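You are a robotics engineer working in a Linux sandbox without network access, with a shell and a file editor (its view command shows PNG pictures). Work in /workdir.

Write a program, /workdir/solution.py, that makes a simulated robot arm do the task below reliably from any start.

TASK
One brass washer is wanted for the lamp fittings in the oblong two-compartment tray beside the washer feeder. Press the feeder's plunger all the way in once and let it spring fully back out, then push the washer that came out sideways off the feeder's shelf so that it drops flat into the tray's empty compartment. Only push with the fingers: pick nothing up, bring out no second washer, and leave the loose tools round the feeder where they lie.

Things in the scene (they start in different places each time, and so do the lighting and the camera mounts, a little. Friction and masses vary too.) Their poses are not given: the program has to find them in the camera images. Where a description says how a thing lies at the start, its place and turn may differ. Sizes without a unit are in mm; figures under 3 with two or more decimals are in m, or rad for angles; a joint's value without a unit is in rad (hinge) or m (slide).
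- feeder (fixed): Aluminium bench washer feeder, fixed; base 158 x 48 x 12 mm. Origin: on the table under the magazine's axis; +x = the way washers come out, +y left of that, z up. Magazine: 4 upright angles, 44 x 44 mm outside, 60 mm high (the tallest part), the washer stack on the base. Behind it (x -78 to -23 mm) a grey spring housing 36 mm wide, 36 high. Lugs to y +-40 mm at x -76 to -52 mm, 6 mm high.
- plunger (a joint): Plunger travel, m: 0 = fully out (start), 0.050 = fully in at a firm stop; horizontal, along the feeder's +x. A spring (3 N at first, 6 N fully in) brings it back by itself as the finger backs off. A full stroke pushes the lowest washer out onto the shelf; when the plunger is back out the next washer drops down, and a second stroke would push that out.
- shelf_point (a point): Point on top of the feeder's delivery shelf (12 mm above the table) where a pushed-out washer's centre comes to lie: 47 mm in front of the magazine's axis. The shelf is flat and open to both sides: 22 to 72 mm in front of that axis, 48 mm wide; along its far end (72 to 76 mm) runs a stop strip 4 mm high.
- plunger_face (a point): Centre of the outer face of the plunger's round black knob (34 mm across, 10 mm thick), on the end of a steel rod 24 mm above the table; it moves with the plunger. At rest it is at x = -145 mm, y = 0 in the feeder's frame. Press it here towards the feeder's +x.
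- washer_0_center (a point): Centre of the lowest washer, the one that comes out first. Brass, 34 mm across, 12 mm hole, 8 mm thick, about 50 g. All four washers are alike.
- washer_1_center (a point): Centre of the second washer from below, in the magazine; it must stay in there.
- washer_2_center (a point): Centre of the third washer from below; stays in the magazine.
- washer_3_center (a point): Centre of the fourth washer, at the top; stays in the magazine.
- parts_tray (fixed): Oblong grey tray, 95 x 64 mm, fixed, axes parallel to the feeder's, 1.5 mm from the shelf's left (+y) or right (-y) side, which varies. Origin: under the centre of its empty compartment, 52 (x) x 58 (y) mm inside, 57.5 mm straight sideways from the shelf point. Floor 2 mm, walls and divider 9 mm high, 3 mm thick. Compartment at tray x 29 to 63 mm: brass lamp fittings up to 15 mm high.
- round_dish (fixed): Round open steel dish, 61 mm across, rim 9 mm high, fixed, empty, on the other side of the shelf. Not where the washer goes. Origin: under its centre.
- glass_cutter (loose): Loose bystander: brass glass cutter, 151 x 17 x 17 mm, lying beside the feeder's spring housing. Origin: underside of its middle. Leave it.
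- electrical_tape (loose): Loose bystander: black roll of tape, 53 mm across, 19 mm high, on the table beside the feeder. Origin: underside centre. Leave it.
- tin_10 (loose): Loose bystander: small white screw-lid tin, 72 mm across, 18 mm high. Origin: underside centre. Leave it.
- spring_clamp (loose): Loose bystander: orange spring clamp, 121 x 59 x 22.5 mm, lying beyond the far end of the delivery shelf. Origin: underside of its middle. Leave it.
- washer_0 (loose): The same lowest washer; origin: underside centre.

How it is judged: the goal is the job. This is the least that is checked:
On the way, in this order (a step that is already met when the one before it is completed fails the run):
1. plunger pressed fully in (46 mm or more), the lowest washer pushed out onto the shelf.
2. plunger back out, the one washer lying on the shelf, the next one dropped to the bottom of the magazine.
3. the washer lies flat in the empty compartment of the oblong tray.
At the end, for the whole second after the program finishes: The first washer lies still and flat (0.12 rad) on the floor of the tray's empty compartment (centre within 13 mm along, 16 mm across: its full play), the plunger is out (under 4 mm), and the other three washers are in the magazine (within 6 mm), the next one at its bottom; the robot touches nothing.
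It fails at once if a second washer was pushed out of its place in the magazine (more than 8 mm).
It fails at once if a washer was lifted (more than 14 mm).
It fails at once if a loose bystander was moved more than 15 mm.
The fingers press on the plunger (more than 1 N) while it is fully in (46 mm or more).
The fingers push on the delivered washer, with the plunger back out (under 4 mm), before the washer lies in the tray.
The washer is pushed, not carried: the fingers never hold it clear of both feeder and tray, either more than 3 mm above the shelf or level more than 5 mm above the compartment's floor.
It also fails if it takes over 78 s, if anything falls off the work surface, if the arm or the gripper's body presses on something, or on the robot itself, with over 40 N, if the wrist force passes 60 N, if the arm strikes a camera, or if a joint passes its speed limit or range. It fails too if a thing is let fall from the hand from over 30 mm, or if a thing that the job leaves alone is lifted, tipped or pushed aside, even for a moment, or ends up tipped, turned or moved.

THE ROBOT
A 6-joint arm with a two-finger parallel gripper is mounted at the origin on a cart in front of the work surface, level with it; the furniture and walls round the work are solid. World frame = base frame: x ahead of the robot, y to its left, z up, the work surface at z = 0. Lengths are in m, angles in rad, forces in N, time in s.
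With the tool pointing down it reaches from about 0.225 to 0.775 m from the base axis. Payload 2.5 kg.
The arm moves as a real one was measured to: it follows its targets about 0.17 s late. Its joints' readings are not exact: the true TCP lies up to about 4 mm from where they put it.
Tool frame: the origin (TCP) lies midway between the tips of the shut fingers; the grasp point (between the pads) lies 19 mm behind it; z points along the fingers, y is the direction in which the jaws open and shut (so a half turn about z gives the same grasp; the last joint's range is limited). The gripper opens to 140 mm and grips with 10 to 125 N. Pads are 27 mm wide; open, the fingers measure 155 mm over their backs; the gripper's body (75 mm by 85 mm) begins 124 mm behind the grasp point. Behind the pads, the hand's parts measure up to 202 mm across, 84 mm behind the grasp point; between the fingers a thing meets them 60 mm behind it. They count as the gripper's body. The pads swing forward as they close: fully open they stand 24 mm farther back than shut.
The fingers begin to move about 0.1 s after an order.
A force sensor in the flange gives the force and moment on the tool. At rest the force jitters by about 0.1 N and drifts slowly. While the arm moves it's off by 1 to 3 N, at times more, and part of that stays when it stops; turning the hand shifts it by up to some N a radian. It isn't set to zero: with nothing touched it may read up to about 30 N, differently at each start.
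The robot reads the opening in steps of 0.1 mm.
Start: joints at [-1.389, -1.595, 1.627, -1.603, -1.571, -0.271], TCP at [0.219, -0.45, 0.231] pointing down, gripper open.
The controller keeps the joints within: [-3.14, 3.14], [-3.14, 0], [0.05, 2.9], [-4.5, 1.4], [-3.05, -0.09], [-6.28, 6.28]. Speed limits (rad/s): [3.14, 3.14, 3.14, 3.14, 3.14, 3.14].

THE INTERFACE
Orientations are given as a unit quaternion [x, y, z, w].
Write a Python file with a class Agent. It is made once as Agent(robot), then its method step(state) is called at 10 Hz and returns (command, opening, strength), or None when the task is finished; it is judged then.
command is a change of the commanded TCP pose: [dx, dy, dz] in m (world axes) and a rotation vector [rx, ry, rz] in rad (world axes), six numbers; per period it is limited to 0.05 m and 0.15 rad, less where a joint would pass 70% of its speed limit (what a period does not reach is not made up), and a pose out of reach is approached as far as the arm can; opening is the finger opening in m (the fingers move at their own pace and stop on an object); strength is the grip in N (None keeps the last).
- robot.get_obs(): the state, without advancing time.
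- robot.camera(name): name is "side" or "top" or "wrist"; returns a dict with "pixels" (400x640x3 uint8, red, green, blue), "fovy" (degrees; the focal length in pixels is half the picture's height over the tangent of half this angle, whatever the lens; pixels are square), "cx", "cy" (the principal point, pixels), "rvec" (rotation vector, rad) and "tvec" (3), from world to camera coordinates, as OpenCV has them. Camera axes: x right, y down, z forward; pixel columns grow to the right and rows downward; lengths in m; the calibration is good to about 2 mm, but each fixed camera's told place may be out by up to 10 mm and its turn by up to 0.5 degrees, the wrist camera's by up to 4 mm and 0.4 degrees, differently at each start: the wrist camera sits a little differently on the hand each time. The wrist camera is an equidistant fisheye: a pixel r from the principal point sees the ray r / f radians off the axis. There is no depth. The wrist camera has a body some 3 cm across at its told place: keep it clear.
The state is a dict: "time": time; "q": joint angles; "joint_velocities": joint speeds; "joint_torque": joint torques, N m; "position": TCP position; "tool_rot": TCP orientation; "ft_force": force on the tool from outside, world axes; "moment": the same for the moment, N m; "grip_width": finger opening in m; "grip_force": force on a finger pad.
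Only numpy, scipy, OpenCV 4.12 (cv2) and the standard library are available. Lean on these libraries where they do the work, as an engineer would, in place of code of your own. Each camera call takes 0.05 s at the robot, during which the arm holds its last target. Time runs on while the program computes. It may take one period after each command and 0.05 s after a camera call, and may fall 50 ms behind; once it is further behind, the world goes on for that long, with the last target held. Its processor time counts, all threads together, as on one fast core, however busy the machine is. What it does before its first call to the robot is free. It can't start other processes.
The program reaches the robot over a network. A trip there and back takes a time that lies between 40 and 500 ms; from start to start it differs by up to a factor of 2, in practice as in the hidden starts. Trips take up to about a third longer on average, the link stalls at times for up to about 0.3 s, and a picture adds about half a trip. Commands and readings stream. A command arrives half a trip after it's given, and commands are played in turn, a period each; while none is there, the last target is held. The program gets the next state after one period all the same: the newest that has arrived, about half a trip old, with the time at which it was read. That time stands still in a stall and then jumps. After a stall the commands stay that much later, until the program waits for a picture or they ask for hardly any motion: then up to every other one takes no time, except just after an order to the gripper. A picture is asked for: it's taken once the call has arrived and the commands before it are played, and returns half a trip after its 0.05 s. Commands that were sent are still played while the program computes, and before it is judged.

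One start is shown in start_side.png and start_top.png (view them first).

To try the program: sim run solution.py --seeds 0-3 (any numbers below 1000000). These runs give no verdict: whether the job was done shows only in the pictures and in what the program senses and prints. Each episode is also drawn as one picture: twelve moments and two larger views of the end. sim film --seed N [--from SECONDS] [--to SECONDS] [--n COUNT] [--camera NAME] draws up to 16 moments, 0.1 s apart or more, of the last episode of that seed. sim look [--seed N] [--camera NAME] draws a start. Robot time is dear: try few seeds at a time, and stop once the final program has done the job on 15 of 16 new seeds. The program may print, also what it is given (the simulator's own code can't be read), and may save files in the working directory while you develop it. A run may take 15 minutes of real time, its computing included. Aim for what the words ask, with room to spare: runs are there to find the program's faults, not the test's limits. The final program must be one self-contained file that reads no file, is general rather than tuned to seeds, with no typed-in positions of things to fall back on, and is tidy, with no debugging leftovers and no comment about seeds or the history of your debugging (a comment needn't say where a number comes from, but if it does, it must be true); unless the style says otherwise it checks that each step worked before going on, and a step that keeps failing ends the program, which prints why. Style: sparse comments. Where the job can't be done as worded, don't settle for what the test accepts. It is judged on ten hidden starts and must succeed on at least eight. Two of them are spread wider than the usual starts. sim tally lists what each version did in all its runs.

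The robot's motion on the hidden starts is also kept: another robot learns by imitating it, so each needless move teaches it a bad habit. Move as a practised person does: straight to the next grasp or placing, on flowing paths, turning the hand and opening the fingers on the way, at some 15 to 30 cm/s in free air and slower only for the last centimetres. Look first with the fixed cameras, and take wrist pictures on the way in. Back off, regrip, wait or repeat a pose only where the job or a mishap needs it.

View /workdir/start_side.png

View /workdir/start_top.png

```bash
cd /workdir; ls -la; sim --help; sim run --help; sim look --help; sim film --help; nproc; python3 -c "import numpy,scipy,cv2,sys;print(sys.version,numpy.__version__,scipy.__version__,cv2.__version__)"
```

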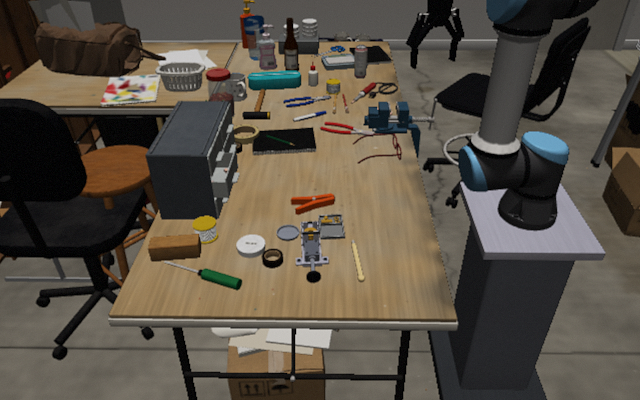

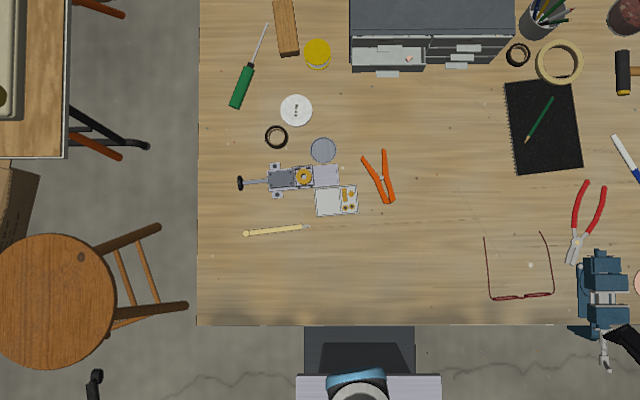

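```text
total 720
drwxr-xr-x  3 agent agent   4096 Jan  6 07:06 .
drwxr-xr-x 23 root  root    4096 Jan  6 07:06 ..
drwxr-xr-x  2 agent agent   4096 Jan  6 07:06 pics
-rw-r--r--  1 agent agent 393994 Jan  1  1970 start_side.png
-rw-r--r--  1 agent agent 323976 Jan  1  1970 start_top.png
usage: sim [-h] {run,look,film,tally} ...

positional arguments:
  {run,look,film,tally}

options:
  -h, --help            show this help message and exit
usage: sim run [-h] [--seeds SEEDS] [--film] program

positional arguments:
  program

options:
  -h, --help     show this help message and exit
  --seeds SEEDS
  --film
usage: sim look [-h] [--seed SEED] [--camera CAMERA]

options:
  -h, --help       show this help message and exit
  --seed SEED
  --camera CAMERA
usage: sim film [-h] [--seed SEED] [--from START] [--to STOP] [--n N]
                [--camera CAMERA]

options:
  -h, --help       show this help message and exit
  --seed SEED
  --from START
  --to STOP
  --n N
  --camera CAMERA
4
3.13.15 (main, Aug  5 2026, 12:25:43) [GCC 15.3.0] 2.3.5 1.16.1 4.12.0
```

```bash
cd /workdir; for s in 0 1 2 3 4 5; do sim look --seed $s --camera top; done; sim look --seed 0 --camera wrist; sim look --seed 1; ls pics; sim tally
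```

```text
picture: /workdir/pics/look_1.png
picture: /workdir/pics/look_2.png
picture: /workdir/pics/look_3.png
picture: /workdir/pics/look_4.png
picture: /workdir/pics/look_5.png
picture: /workdir/pics/look_6.png
picture: /workdir/pics/look_7.png
picture: /workdir/pics/look_8.png
look_1.png
look_2.png
look_3.png
look_4.png
look_5.png
look_6.png
look_7.png
look_8.png
no runs yet
```

```bash
cd /workdir; python3 -c "
import cv2,numpy as np
I=[cv2.imread(f'pics/look_{i}.png') for i in range(1,9)]
print([i.shape for i in I])
I=[cv2.resize(i,(640,400)) for i in I]
cv2.imwrite('m.png',np.vstack([np.hstack(I[i:i+2]) for i in range(0,8,2)]))"
```

View /workdir/m.png

```text
[(400, 640, 3), (400, 640, 3), (400, 640, 3), (400, 640, 3), (400, 640, 3), (400, 640, 3), (400, 640, 3), (400, 640, 3)]
```

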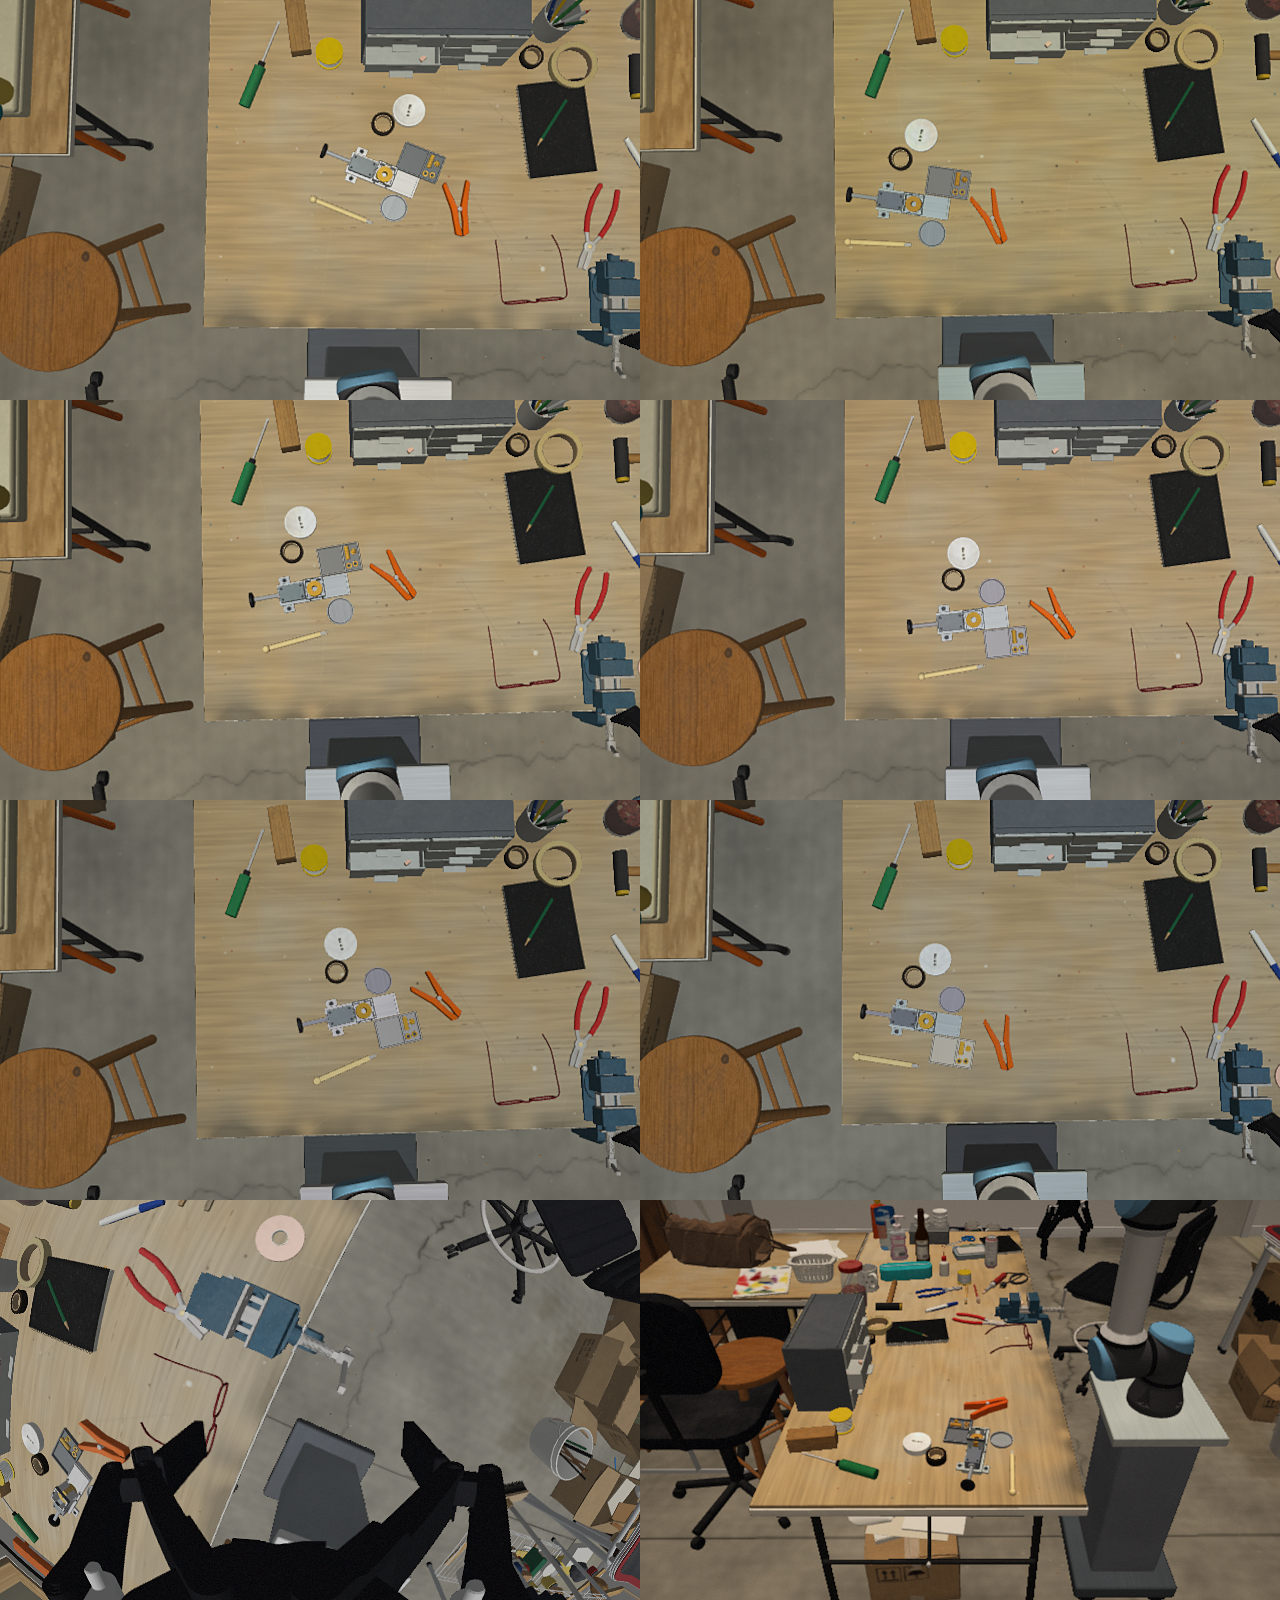

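```bash
cd /workdir; mkdir -p d; cat > grab.py <<'E'
import pickle,time,numpy as np
class Agent:
    def __init__(s,r): s.r=r
    def step(s,st):
        d={'st':st}
        for n in('top','side','wrist'):
            d[n]=s.r.camera(n); print(n,{k:v for k,v in d[n].items() if k!='pixels'}, s.r.get_obs()['time'])
        print(st)
        pickle.dump(d,open(f'/workdir/d/g_{time.time():.3f}.pkl','wb'))
        return None
E
sim run grab.py --seeds 0-1; ls d
python3 -c "
import cv2,numpy as np
a=cv2.imread('pics/look_1.png')[110:250,290:490];b=cv2.imread('start_top.png')[110:250,210:410]
cv2.imwrite('m.png',cv2.resize(np.vstack([a,b]),None,fx=5,fy=5,interpolation=cv2.INTER_CUBIC))"
```

View /workdir/m.png

```text
seed 0: ran (2.23 s)
  peaks (forces smoothed over 0.04 s; joint_speed as a share of its limit): {'wrist_N': 0.03, 'joint_speed': 0.0}
  printed:
    top {'fovy': 35.72382579505094, 'cx': 334.2753194372016, 'cy': 188.82228944953246, 'rvec': array([ 2.18544263, -2.18569742,  0.07962149]), 'tvec': array([0.09698871, 0.56624511, 1.33244276])} 0.2083
    side {'fovy': 43.12061095455301, 'cx': 321.88760043907547, 'cy': 202.09082692601564, 'rvec': array([ 0.01982923, -2.79055005,  1.40982728]), 'tvec': array([0.54329004, 0.00424926, 1.40477133])} 0.5583
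    wrist {'fovy': 65.70646984690485, 'cx': 324.025614491458, 'cy': 195.38178587683427, 'rvec': array([-0.69049214,  2.99551017,  0.33601984]), 'tvec': array([-0.01605775,  0.45951843,  0.56989545])} 0.8417
    {'time': 0.0, 'q': array([-1.3893  , -1.5945  ,  1.6272  , -1.6035  , -1.5708  , -0.271308]), 'joint_velocities': array([ 9.35492262e-04, -8.23819819e-06, -1.28537324e-03, -5.19130039e-04,
           -1.14298233e-03,  9.11079539e-05]), 'joint_torque': array([ 3.15504385e-02, -2.26630313e+01, -2.37012213e+01, -2.68059320e+00,
           -1.65619261e-02,  1.60641533e-02]), 'position': array([ 0.21874871, -0.44961924,  0.23119886]), 'tool_rot': array([ 8.47787995e-01, -5.30335286e-01, -1.16596899e-07,  2.59472986e-06]), 'ft_force': array([ 3.23529288,  5.62669748, -9.38698347]), 'moment': array([ 0.176733  , -0.02377953,  0.04795001]), 'grip_force': 0.0, 'grip_width': 0.14003000000000002}
seed 1: ran (2.58 s)
  peaks (forces smoothed over 0.04 s; joint_speed as a share of its limit): {'wrist_N': 0.03, 'joint_speed': 0.0}
  printed:
    top {'fovy': 35.72382579505094, 'cx': 334.2753194372016, 'cy': 188.82228944953246, 'rvec': array([ 2.17805329, -2.22002176,  0.05586724]), 'tvec': array([0.09425474, 0.52655697, 1.33858961])} 0.3
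    side {'fovy': 43.12061095455301, 'cx': 321.88760043907547, 'cy': 202.09082692601564, 'rvec': array([-0.00309128, -2.80856812,  1.3973586 ]), 'tvec': array([ 0.53862369, -0.00143507,  1.43103467])} 0.6417
    wrist {'fovy': 65.70646984690485, 'cx': 324.025614491458, 'cy': 195.38178587683427, 'rvec': array([-0.69049201,  2.99551008,  0.33601996]), 'tvec': array([-0.01605352,  0.45951841,  0.56989703])} 1.15
    {'time': 0.0, 'q': array([-1.3893  , -1.5945  ,  1.6272  , -1.6035  , -1.5708  , -0.271296]), 'joint_velocities': array([ 0.00039517,  0.00037265, -0.00117013, -0.00022646,  0.00036056,
            0.00077287]), 'joint_torque': array([  0.04023097, -22.71552242, -23.68140933,  -2.67464852,
             0.02767213,   0.03732908]), 'position': array([ 0.21874871, -0.44961924,  0.23119886]), 'tool_rot': array([ 8.47784813e-01, -5.30340373e-01, -1.16581331e-07,  2.59473056e-06]), 'ft_force': array([ 0.67448199, -5.78585158, -2.43194005]), 'moment': array([0.02259347, 0.01118814, 0.00017985]), 'grip_force': 0.0, 'grip_width': 0.14003000000000002}
2 run
g_1799219273.213.pkl
g_1799219273.799.pkl
```

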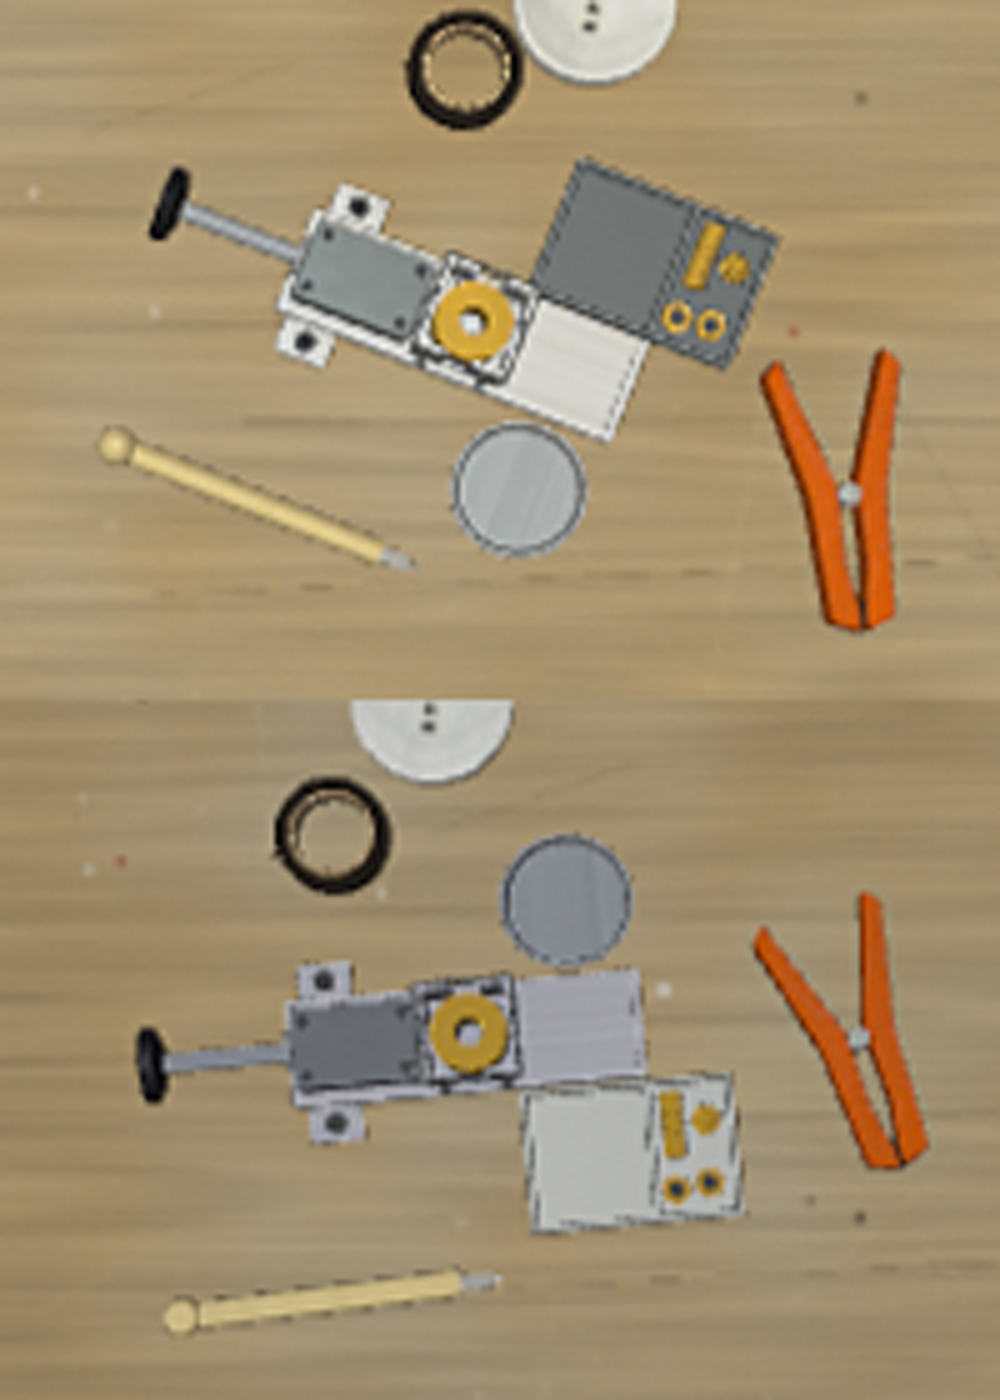

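```bash
cd /workdir; for s in $(seq 6 25); do sim look --seed $s --camera top; done >/dev/null; cat > t.py <<'E'
import pickle,glob,numpy as np,cv2
from scipy.spatial.transform import Rotation as R
np.set_printoptions(precision=4,suppress=True)
W=[]
for f in sorted(glob.glob('d/g_*')):
    d=pickle.load(open(f,'rb'));st=d['st']
    for n in('top','side','wrist'):
        c=d[n];Rc=R.from_rotvec(c['rvec']).as_matrix();p=-Rc.T@c['tvec'];print(n,p)
    Rt=R.from_quat(st['tool_rot']).as_matrix();print(Rt,'\n',Rt.T@(p-st['position']),'\n',Rt.T@Rc.T)
    W.append(c['pixels'][:,:,::-1])
    h=cv2.cvtColor(d['top']['pixels'],cv2.COLOR_RGB2HSV)
cv2.imwrite('m.png',cv2.resize(np.vstack(W)**0.6*9.2,None,fx=2,fy=2))
I=[cv2.imread(f'pics/look_{i}.png')[60:320,170:520] for i in range(9,29)]
cv2.imwrite('m2.png',np.vstack([np.hstack(I[i:i+4]) for i in range(0,20,4)]))
E
python3 t.py
```

View /workdir/m.png

View /workdir/m2.png

```text
top [0.4695 0.0986 1.3694]
side [0.5163 1.1379 0.841 ]
wrist [ 0.2366 -0.5235  0.454 ]
[[ 0.4375 -0.8992 -0.    ]
 [-0.8992 -0.4375 -0.    ]
 [ 0.      0.     -1.    ]] 
 [ 0.0743  0.0163 -0.2228] 
 [[ 0.0002 -0.9752 -0.2214]
 [ 1.      0.0004 -0.0008]
 [ 0.0008 -0.2214  0.9752]]
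top [0.4644 0.0895 1.3617]
side [0.534  1.1424 0.8647]
wrist [ 0.2366 -0.5235  0.454 ]
[[ 0.4375 -0.8992 -0.    ]
 [-0.8992 -0.4375 -0.    ]
 [ 0.      0.     -1.    ]] 
 [ 0.0743  0.0163 -0.2228] 
 [[ 0.0002 -0.9752 -0.2214]
 [ 1.      0.0004 -0.0008]
 [ 0.0008 -0.2214  0.9752]]
[ WARN:0@0.416] global loadsave.cpp:1063 imwrite_ Unsupported depth image for selected encoder is fallbacked to CV_8U.
```

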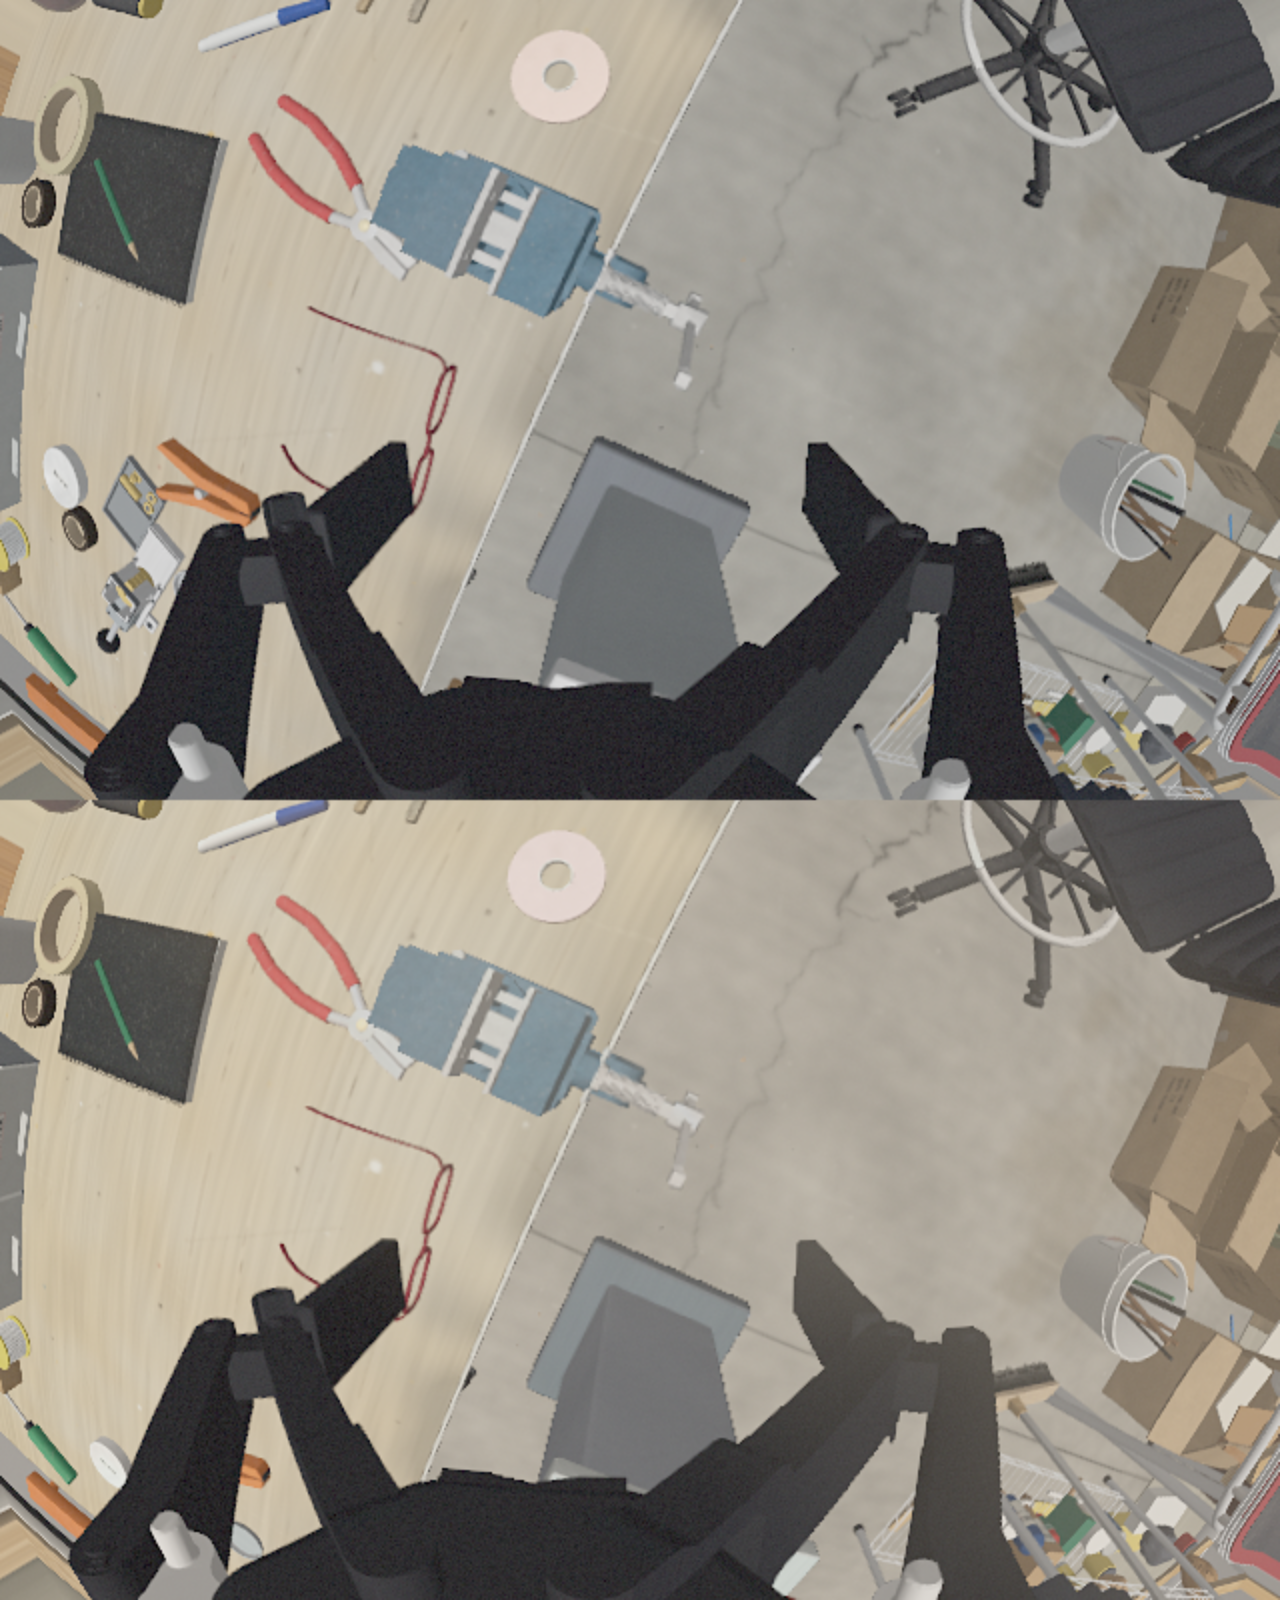

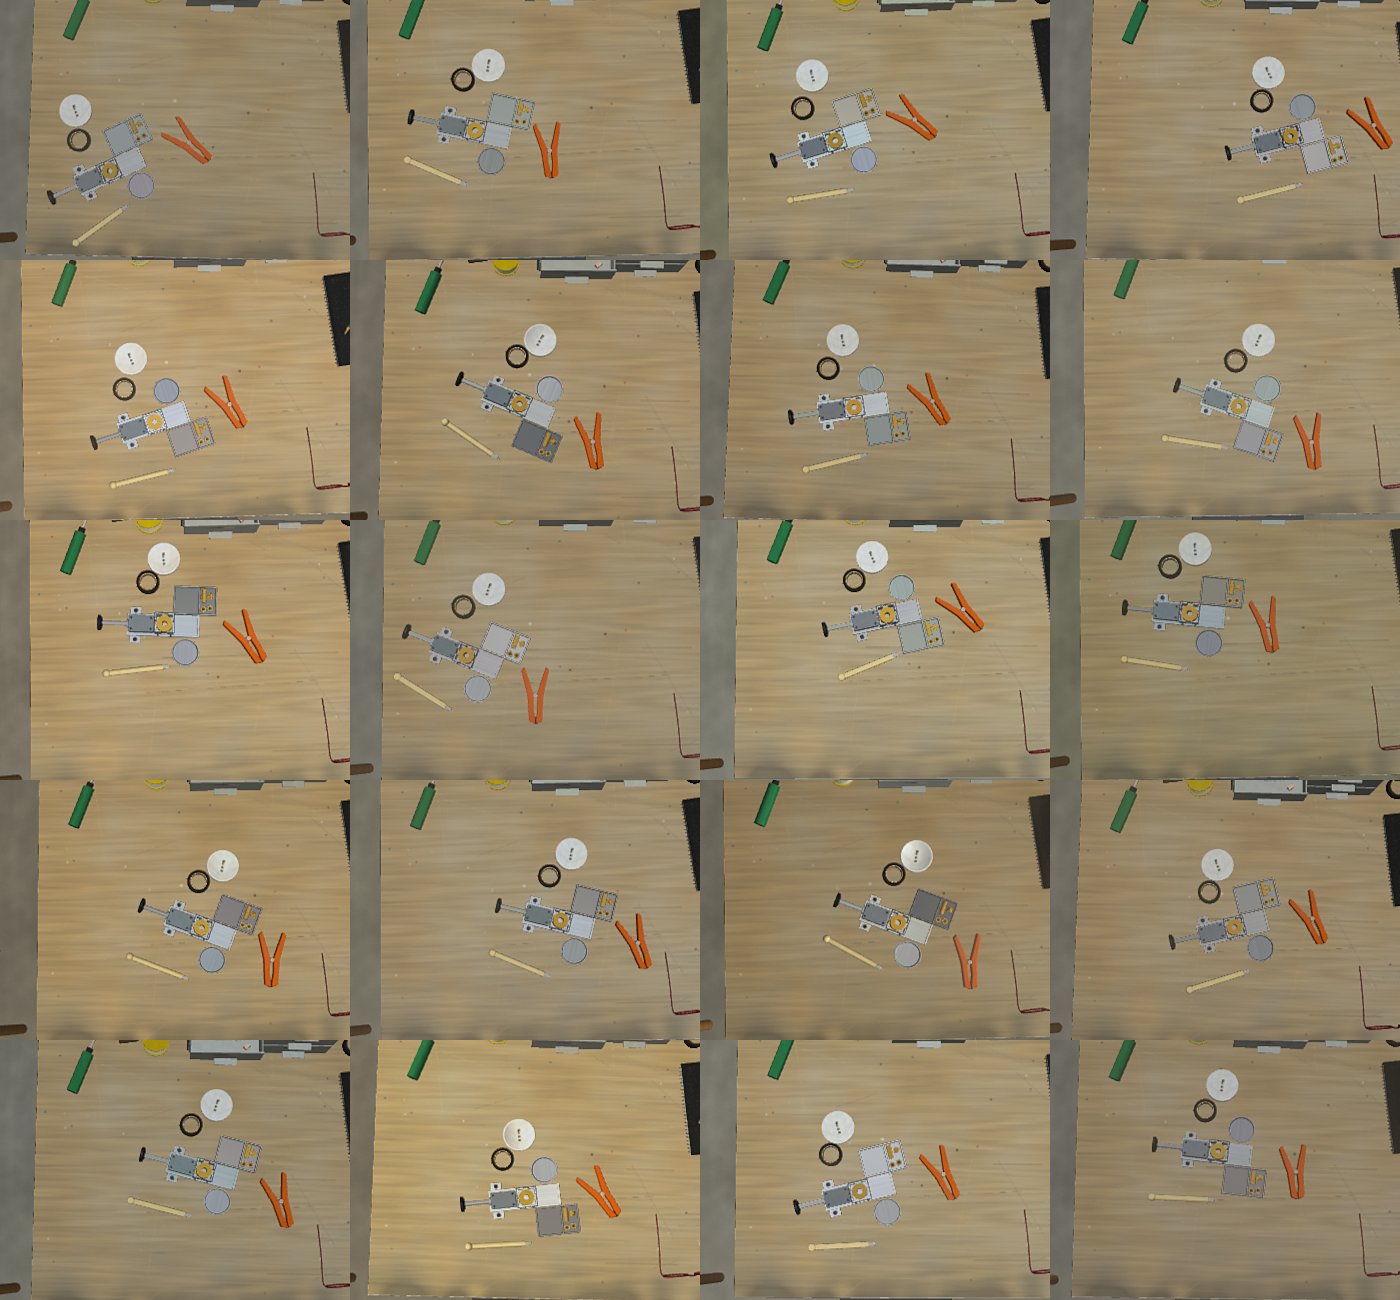

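```bash
cd /workdir; cat > vis.py <<'E'
import cv2
import numpy as np
from scipy.ndimage import map_coordinates
from scipy.optimize import least_squares
from scipy.spatial.transform import Rotation

MM = 1e-3

class View:
    def __init__(self, shot, fisheye):
        self.rgb = shot["pixels"]
        self.fisheye = fisheye
        self.f = self.rgb.shape[0] / 2 / np.tan(np.radians(shot["fovy"]) / 2)
        self.c = np.array([shot["cx"], shot["cy"]])
        self.R = Rotation.from_rotvec(np.ravel(shot["rvec"])).as_matrix()
        self.eye = -self.R.T @ np.ravel(shot["tvec"])

    def project(self, points):
        p = (np.asarray(points) - self.eye) @ self.R.T
        if not self.fisheye:
            return self.c + self.f * p[..., :2] / p[..., 2:]
        r = np.linalg.norm(p[..., :2], axis=-1, keepdims=True) + 1e-12
        return self.c + self.f * np.arctan2(r, p[..., 2:]) * p[..., :2] / r

    def on_plane(self, pixel, z):
        u = (np.asarray(pixel) - self.c) / self.f
        if self.fisheye:
            r = np.linalg.norm(u) + 1e-12
            u = u * np.tan(r) / r
        ray = self.R.T @ np.append(u, 1.0)
        return self.eye + ray * (z - self.eye[2]) / ray[2]

def sample(image, uv):
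    return map_coordinates(image, [uv[..., 1], uv[..., 0]], order=1, mode="nearest")

def to_world(pose, points):
    return Rotation.from_euler("z", pose[3]).apply(points) + pose[:3]

def patch(x0, x1, y0, y1, z, n=5):
    x, y = np.meshgrid(np.linspace(x0, x1, n), np.linspace(y0, y1, n))
    return np.c_[x.ravel(), y.ravel(), np.full(n * n, z)] * MM

def ring(x, y, z, r, n=24):
    a = np.arange(n) * 2 * np.pi / n
    return np.c_[x + r * np.cos(a), y + r * np.sin(a), np.full(n, z)] * MM

def colour_maps(rgb):
    f = rgb.astype(np.float32) + 1
    warmth = (f[..., 0] - f[..., 2]) / (f[..., 0] + f[..., 2])
    green = (f[..., 1] - f[..., 2]) / np.maximum(f[..., 0] - f[..., 2], 1)
    return warmth, green, f.mean(2)

def find_feeder(view):
    warmth, green, value = colour_maps(view.rgb)
    h,w = value.shape
    bench = (slice(h//4, 3*h//4), slice(3*w//8, 3*w//4))
    wood, light = np.median(warmth[bench]), np.median(value[bench])
    brass = np.clip((warmth - wood - 0.04) / 0.12, 0, 1) * (green > 0.45) * (value > 0.5*light)
    grey = np.clip((wood - warmth) / (0.7*wood), 0, 1)
    dark = np.clip((0.85 - value / light) / 0.4, 0, 1)
    n, _, stats, centres = cv2.connectedComponentsWithStats((brass > 0.5).astype(np.uint8))
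    area = np.pi * (0.017 * view.f / view.eye[2]) ** 2
    yaws = np.radians(np.arange(0, 360, 1.5))
    turns = Rotation.from_euler("z", yaws[:,None]).as_matrix()
    found = []
    for size, centre in zip(stats[1:, cv2.CC_STAT_AREA], centres[1:]):
        if not 0.3 * area < size < 2.0 * area:
            continue
        origin = view.on_plane(centre, 0.044) * [1, 1, 0]
        def mean(image, points):
            return sample(image, view.project(points @ turns.transpose(0, 2, 1) + origin)).mean(1)
        body = (mean(brass, ring(0, 0, 44, 12)) + mean(dark, patch(-142, -138, -14, 14, 26))
                + mean(grey, patch(-74, -28, -20, 20, 24)) + mean(grey, patch(28, 72, -20, 20, 12))
                - mean(grey, patch(-128, -90, 12, 24, 0)) / 2 - mean(grey, patch(-128, -90, -24, -12, 0)) / 2)
        for side in (1, -1):
            score = body + (mean(grey, patch(25, 70, 32 * side, 84 * side, 2))
                     + mean(brass, patch(80, 106, 34 * side, 80 * side, 8, 9))
                     - mean(grey, patch(88, 110, -32 * side, -84 * side, 0)))
            k = score.argmax()
            found.append((score[k], np.append(origin, yaws[k]), side))
    found.sort(key=lambda f: -f[0])
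    return found
E
cat > t.py <<'E'
from vis import *
import pickle,glob,time
d=pickle.load(open(sorted(glob.glob('d/g_*'))[0],'rb'))
for i in list(range(1,7))+list(range(9,29)):
    s=dict(d['top']);s['pixels']=cv2.imread(f'pics/look_{i}.png')[:,:,::-1]
    t=time.time();F=find_feeder(View(s,False));t=time.time()-t
    print(i,[round(f[0],2) for f in F[:3]],F[0][1][:2].round(3),np.degrees(F[0][1][3]).round(),F[0][2],round(t,3))
E
python3 t.py
```

```text
1 [np.float32(5.28), np.float32(4.08), np.float32(2.77)] [ 0.597 -0.01 ] 248.0 1 0.095
2 [np.float32(5.23), np.float32(4.06), np.float32(2.4)] [0.533 0.228] 261.0 1 0.113
3 [np.float32(5.09), np.float32(4.03), np.float32(2.51)] [0.566 0.14 ] 280.0 1 0.113
4 [np.float32(5.0), np.float32(4.01), np.float32(2.94)] [0.5 0.1] 276.0 -1 0.081
5 [np.float32(5.26), np.float32(4.08), np.float32(3.2)] [0.519 0.035] 284.0 -1 0.118
6 [np.float32(5.27), np.float32(4.16), np.float32(3.2)] [0.496 0.201] 261.0 -1 0.136
9 [np.float32(5.26), np.float32(4.06), np.float32(3.28)] [0.476 0.214] 294.0 1 0.084
10 [np.float32(5.21), np.float32(4.0), np.float32(2.96)] [0.562 0.182] 258.0 1 0.117
11 [np.float32(5.09), np.float32(4.06), np.float32(3.22)] [0.541 0.16 ] 288.0 1 0.182
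12 [np.float32(5.14), np.float32(3.95), np.float32(3.28)] [ 0.55  -0.066] 285.0 -1 0.086
13 [np.float32(5.05), np.float32(4.02), np.float32(2.59)] [0.495 0.118] 288.0 -1 0.101
14 [np.float32(5.21), np.float32(4.04), np.float32(2.84)] [0.533 0.087] 248.0 -1 0.098
15 [np.float32(5.03), np.float32(4.03), np.float32(3.1)] [0.526 0.12 ] 279.0 -1 0.096
16 [np.float32(5.13), np.float32(3.91), np.float32(3.08)] [0.528 0.046] 250.0 -1 0.081
17 [np.float32(5.25), np.float32(4.13), np.float32(2.77)] [0.62  0.097] 268.0 1 0.081
18 [np.float32(5.22), np.float32(4.15), np.float32(3.17)] [0.552 0.201] 248.0 1 0.082
19 [np.float32(5.2), np.float32(4.0), np.float32(3.25)] [0.639 0.049] 282.0 -1 0.095
20 [np.float32(5.1), np.float32(4.1), np.float32(3.27)] [0.642 0.151] 264.0 1 0.115
21 [np.float32(5.01), np.float32(3.82), np.float32(2.77)] [0.526 0.018] 249.0 1 0.083
22 [np.float32(5.12), np.float32(3.88), np.float32(2.54)] [ 0.541 -0.001] 256.0 1 0.148
23 [np.float32(5.18), np.float32(4.08), np.float32(1.89)] [0.536 0.027] 249.0 1 0.05
24 [np.float32(5.19), np.float32(3.95), np.float32(3.07)] [0.526 0.055] 284.0 1 0.117
25 [np.float32(5.23), np.float32(4.0), np.float32(3.2)] [0.562 0.013] 255.0 1 0.113
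26 [np.float32(5.19), np.float32(4.08), np.float32(2.45)] [0.504 0.072] 276.0 -1 0.099
27 [np.float32(5.13), np.float32(4.02), np.float32(3.14)] [0.518 0.108] 284.0 1 0.08
28 [np.float32(5.27), np.float32(4.08), np.float32(3.05)] [0.603 0.089] 262.0 -1 0.177
```

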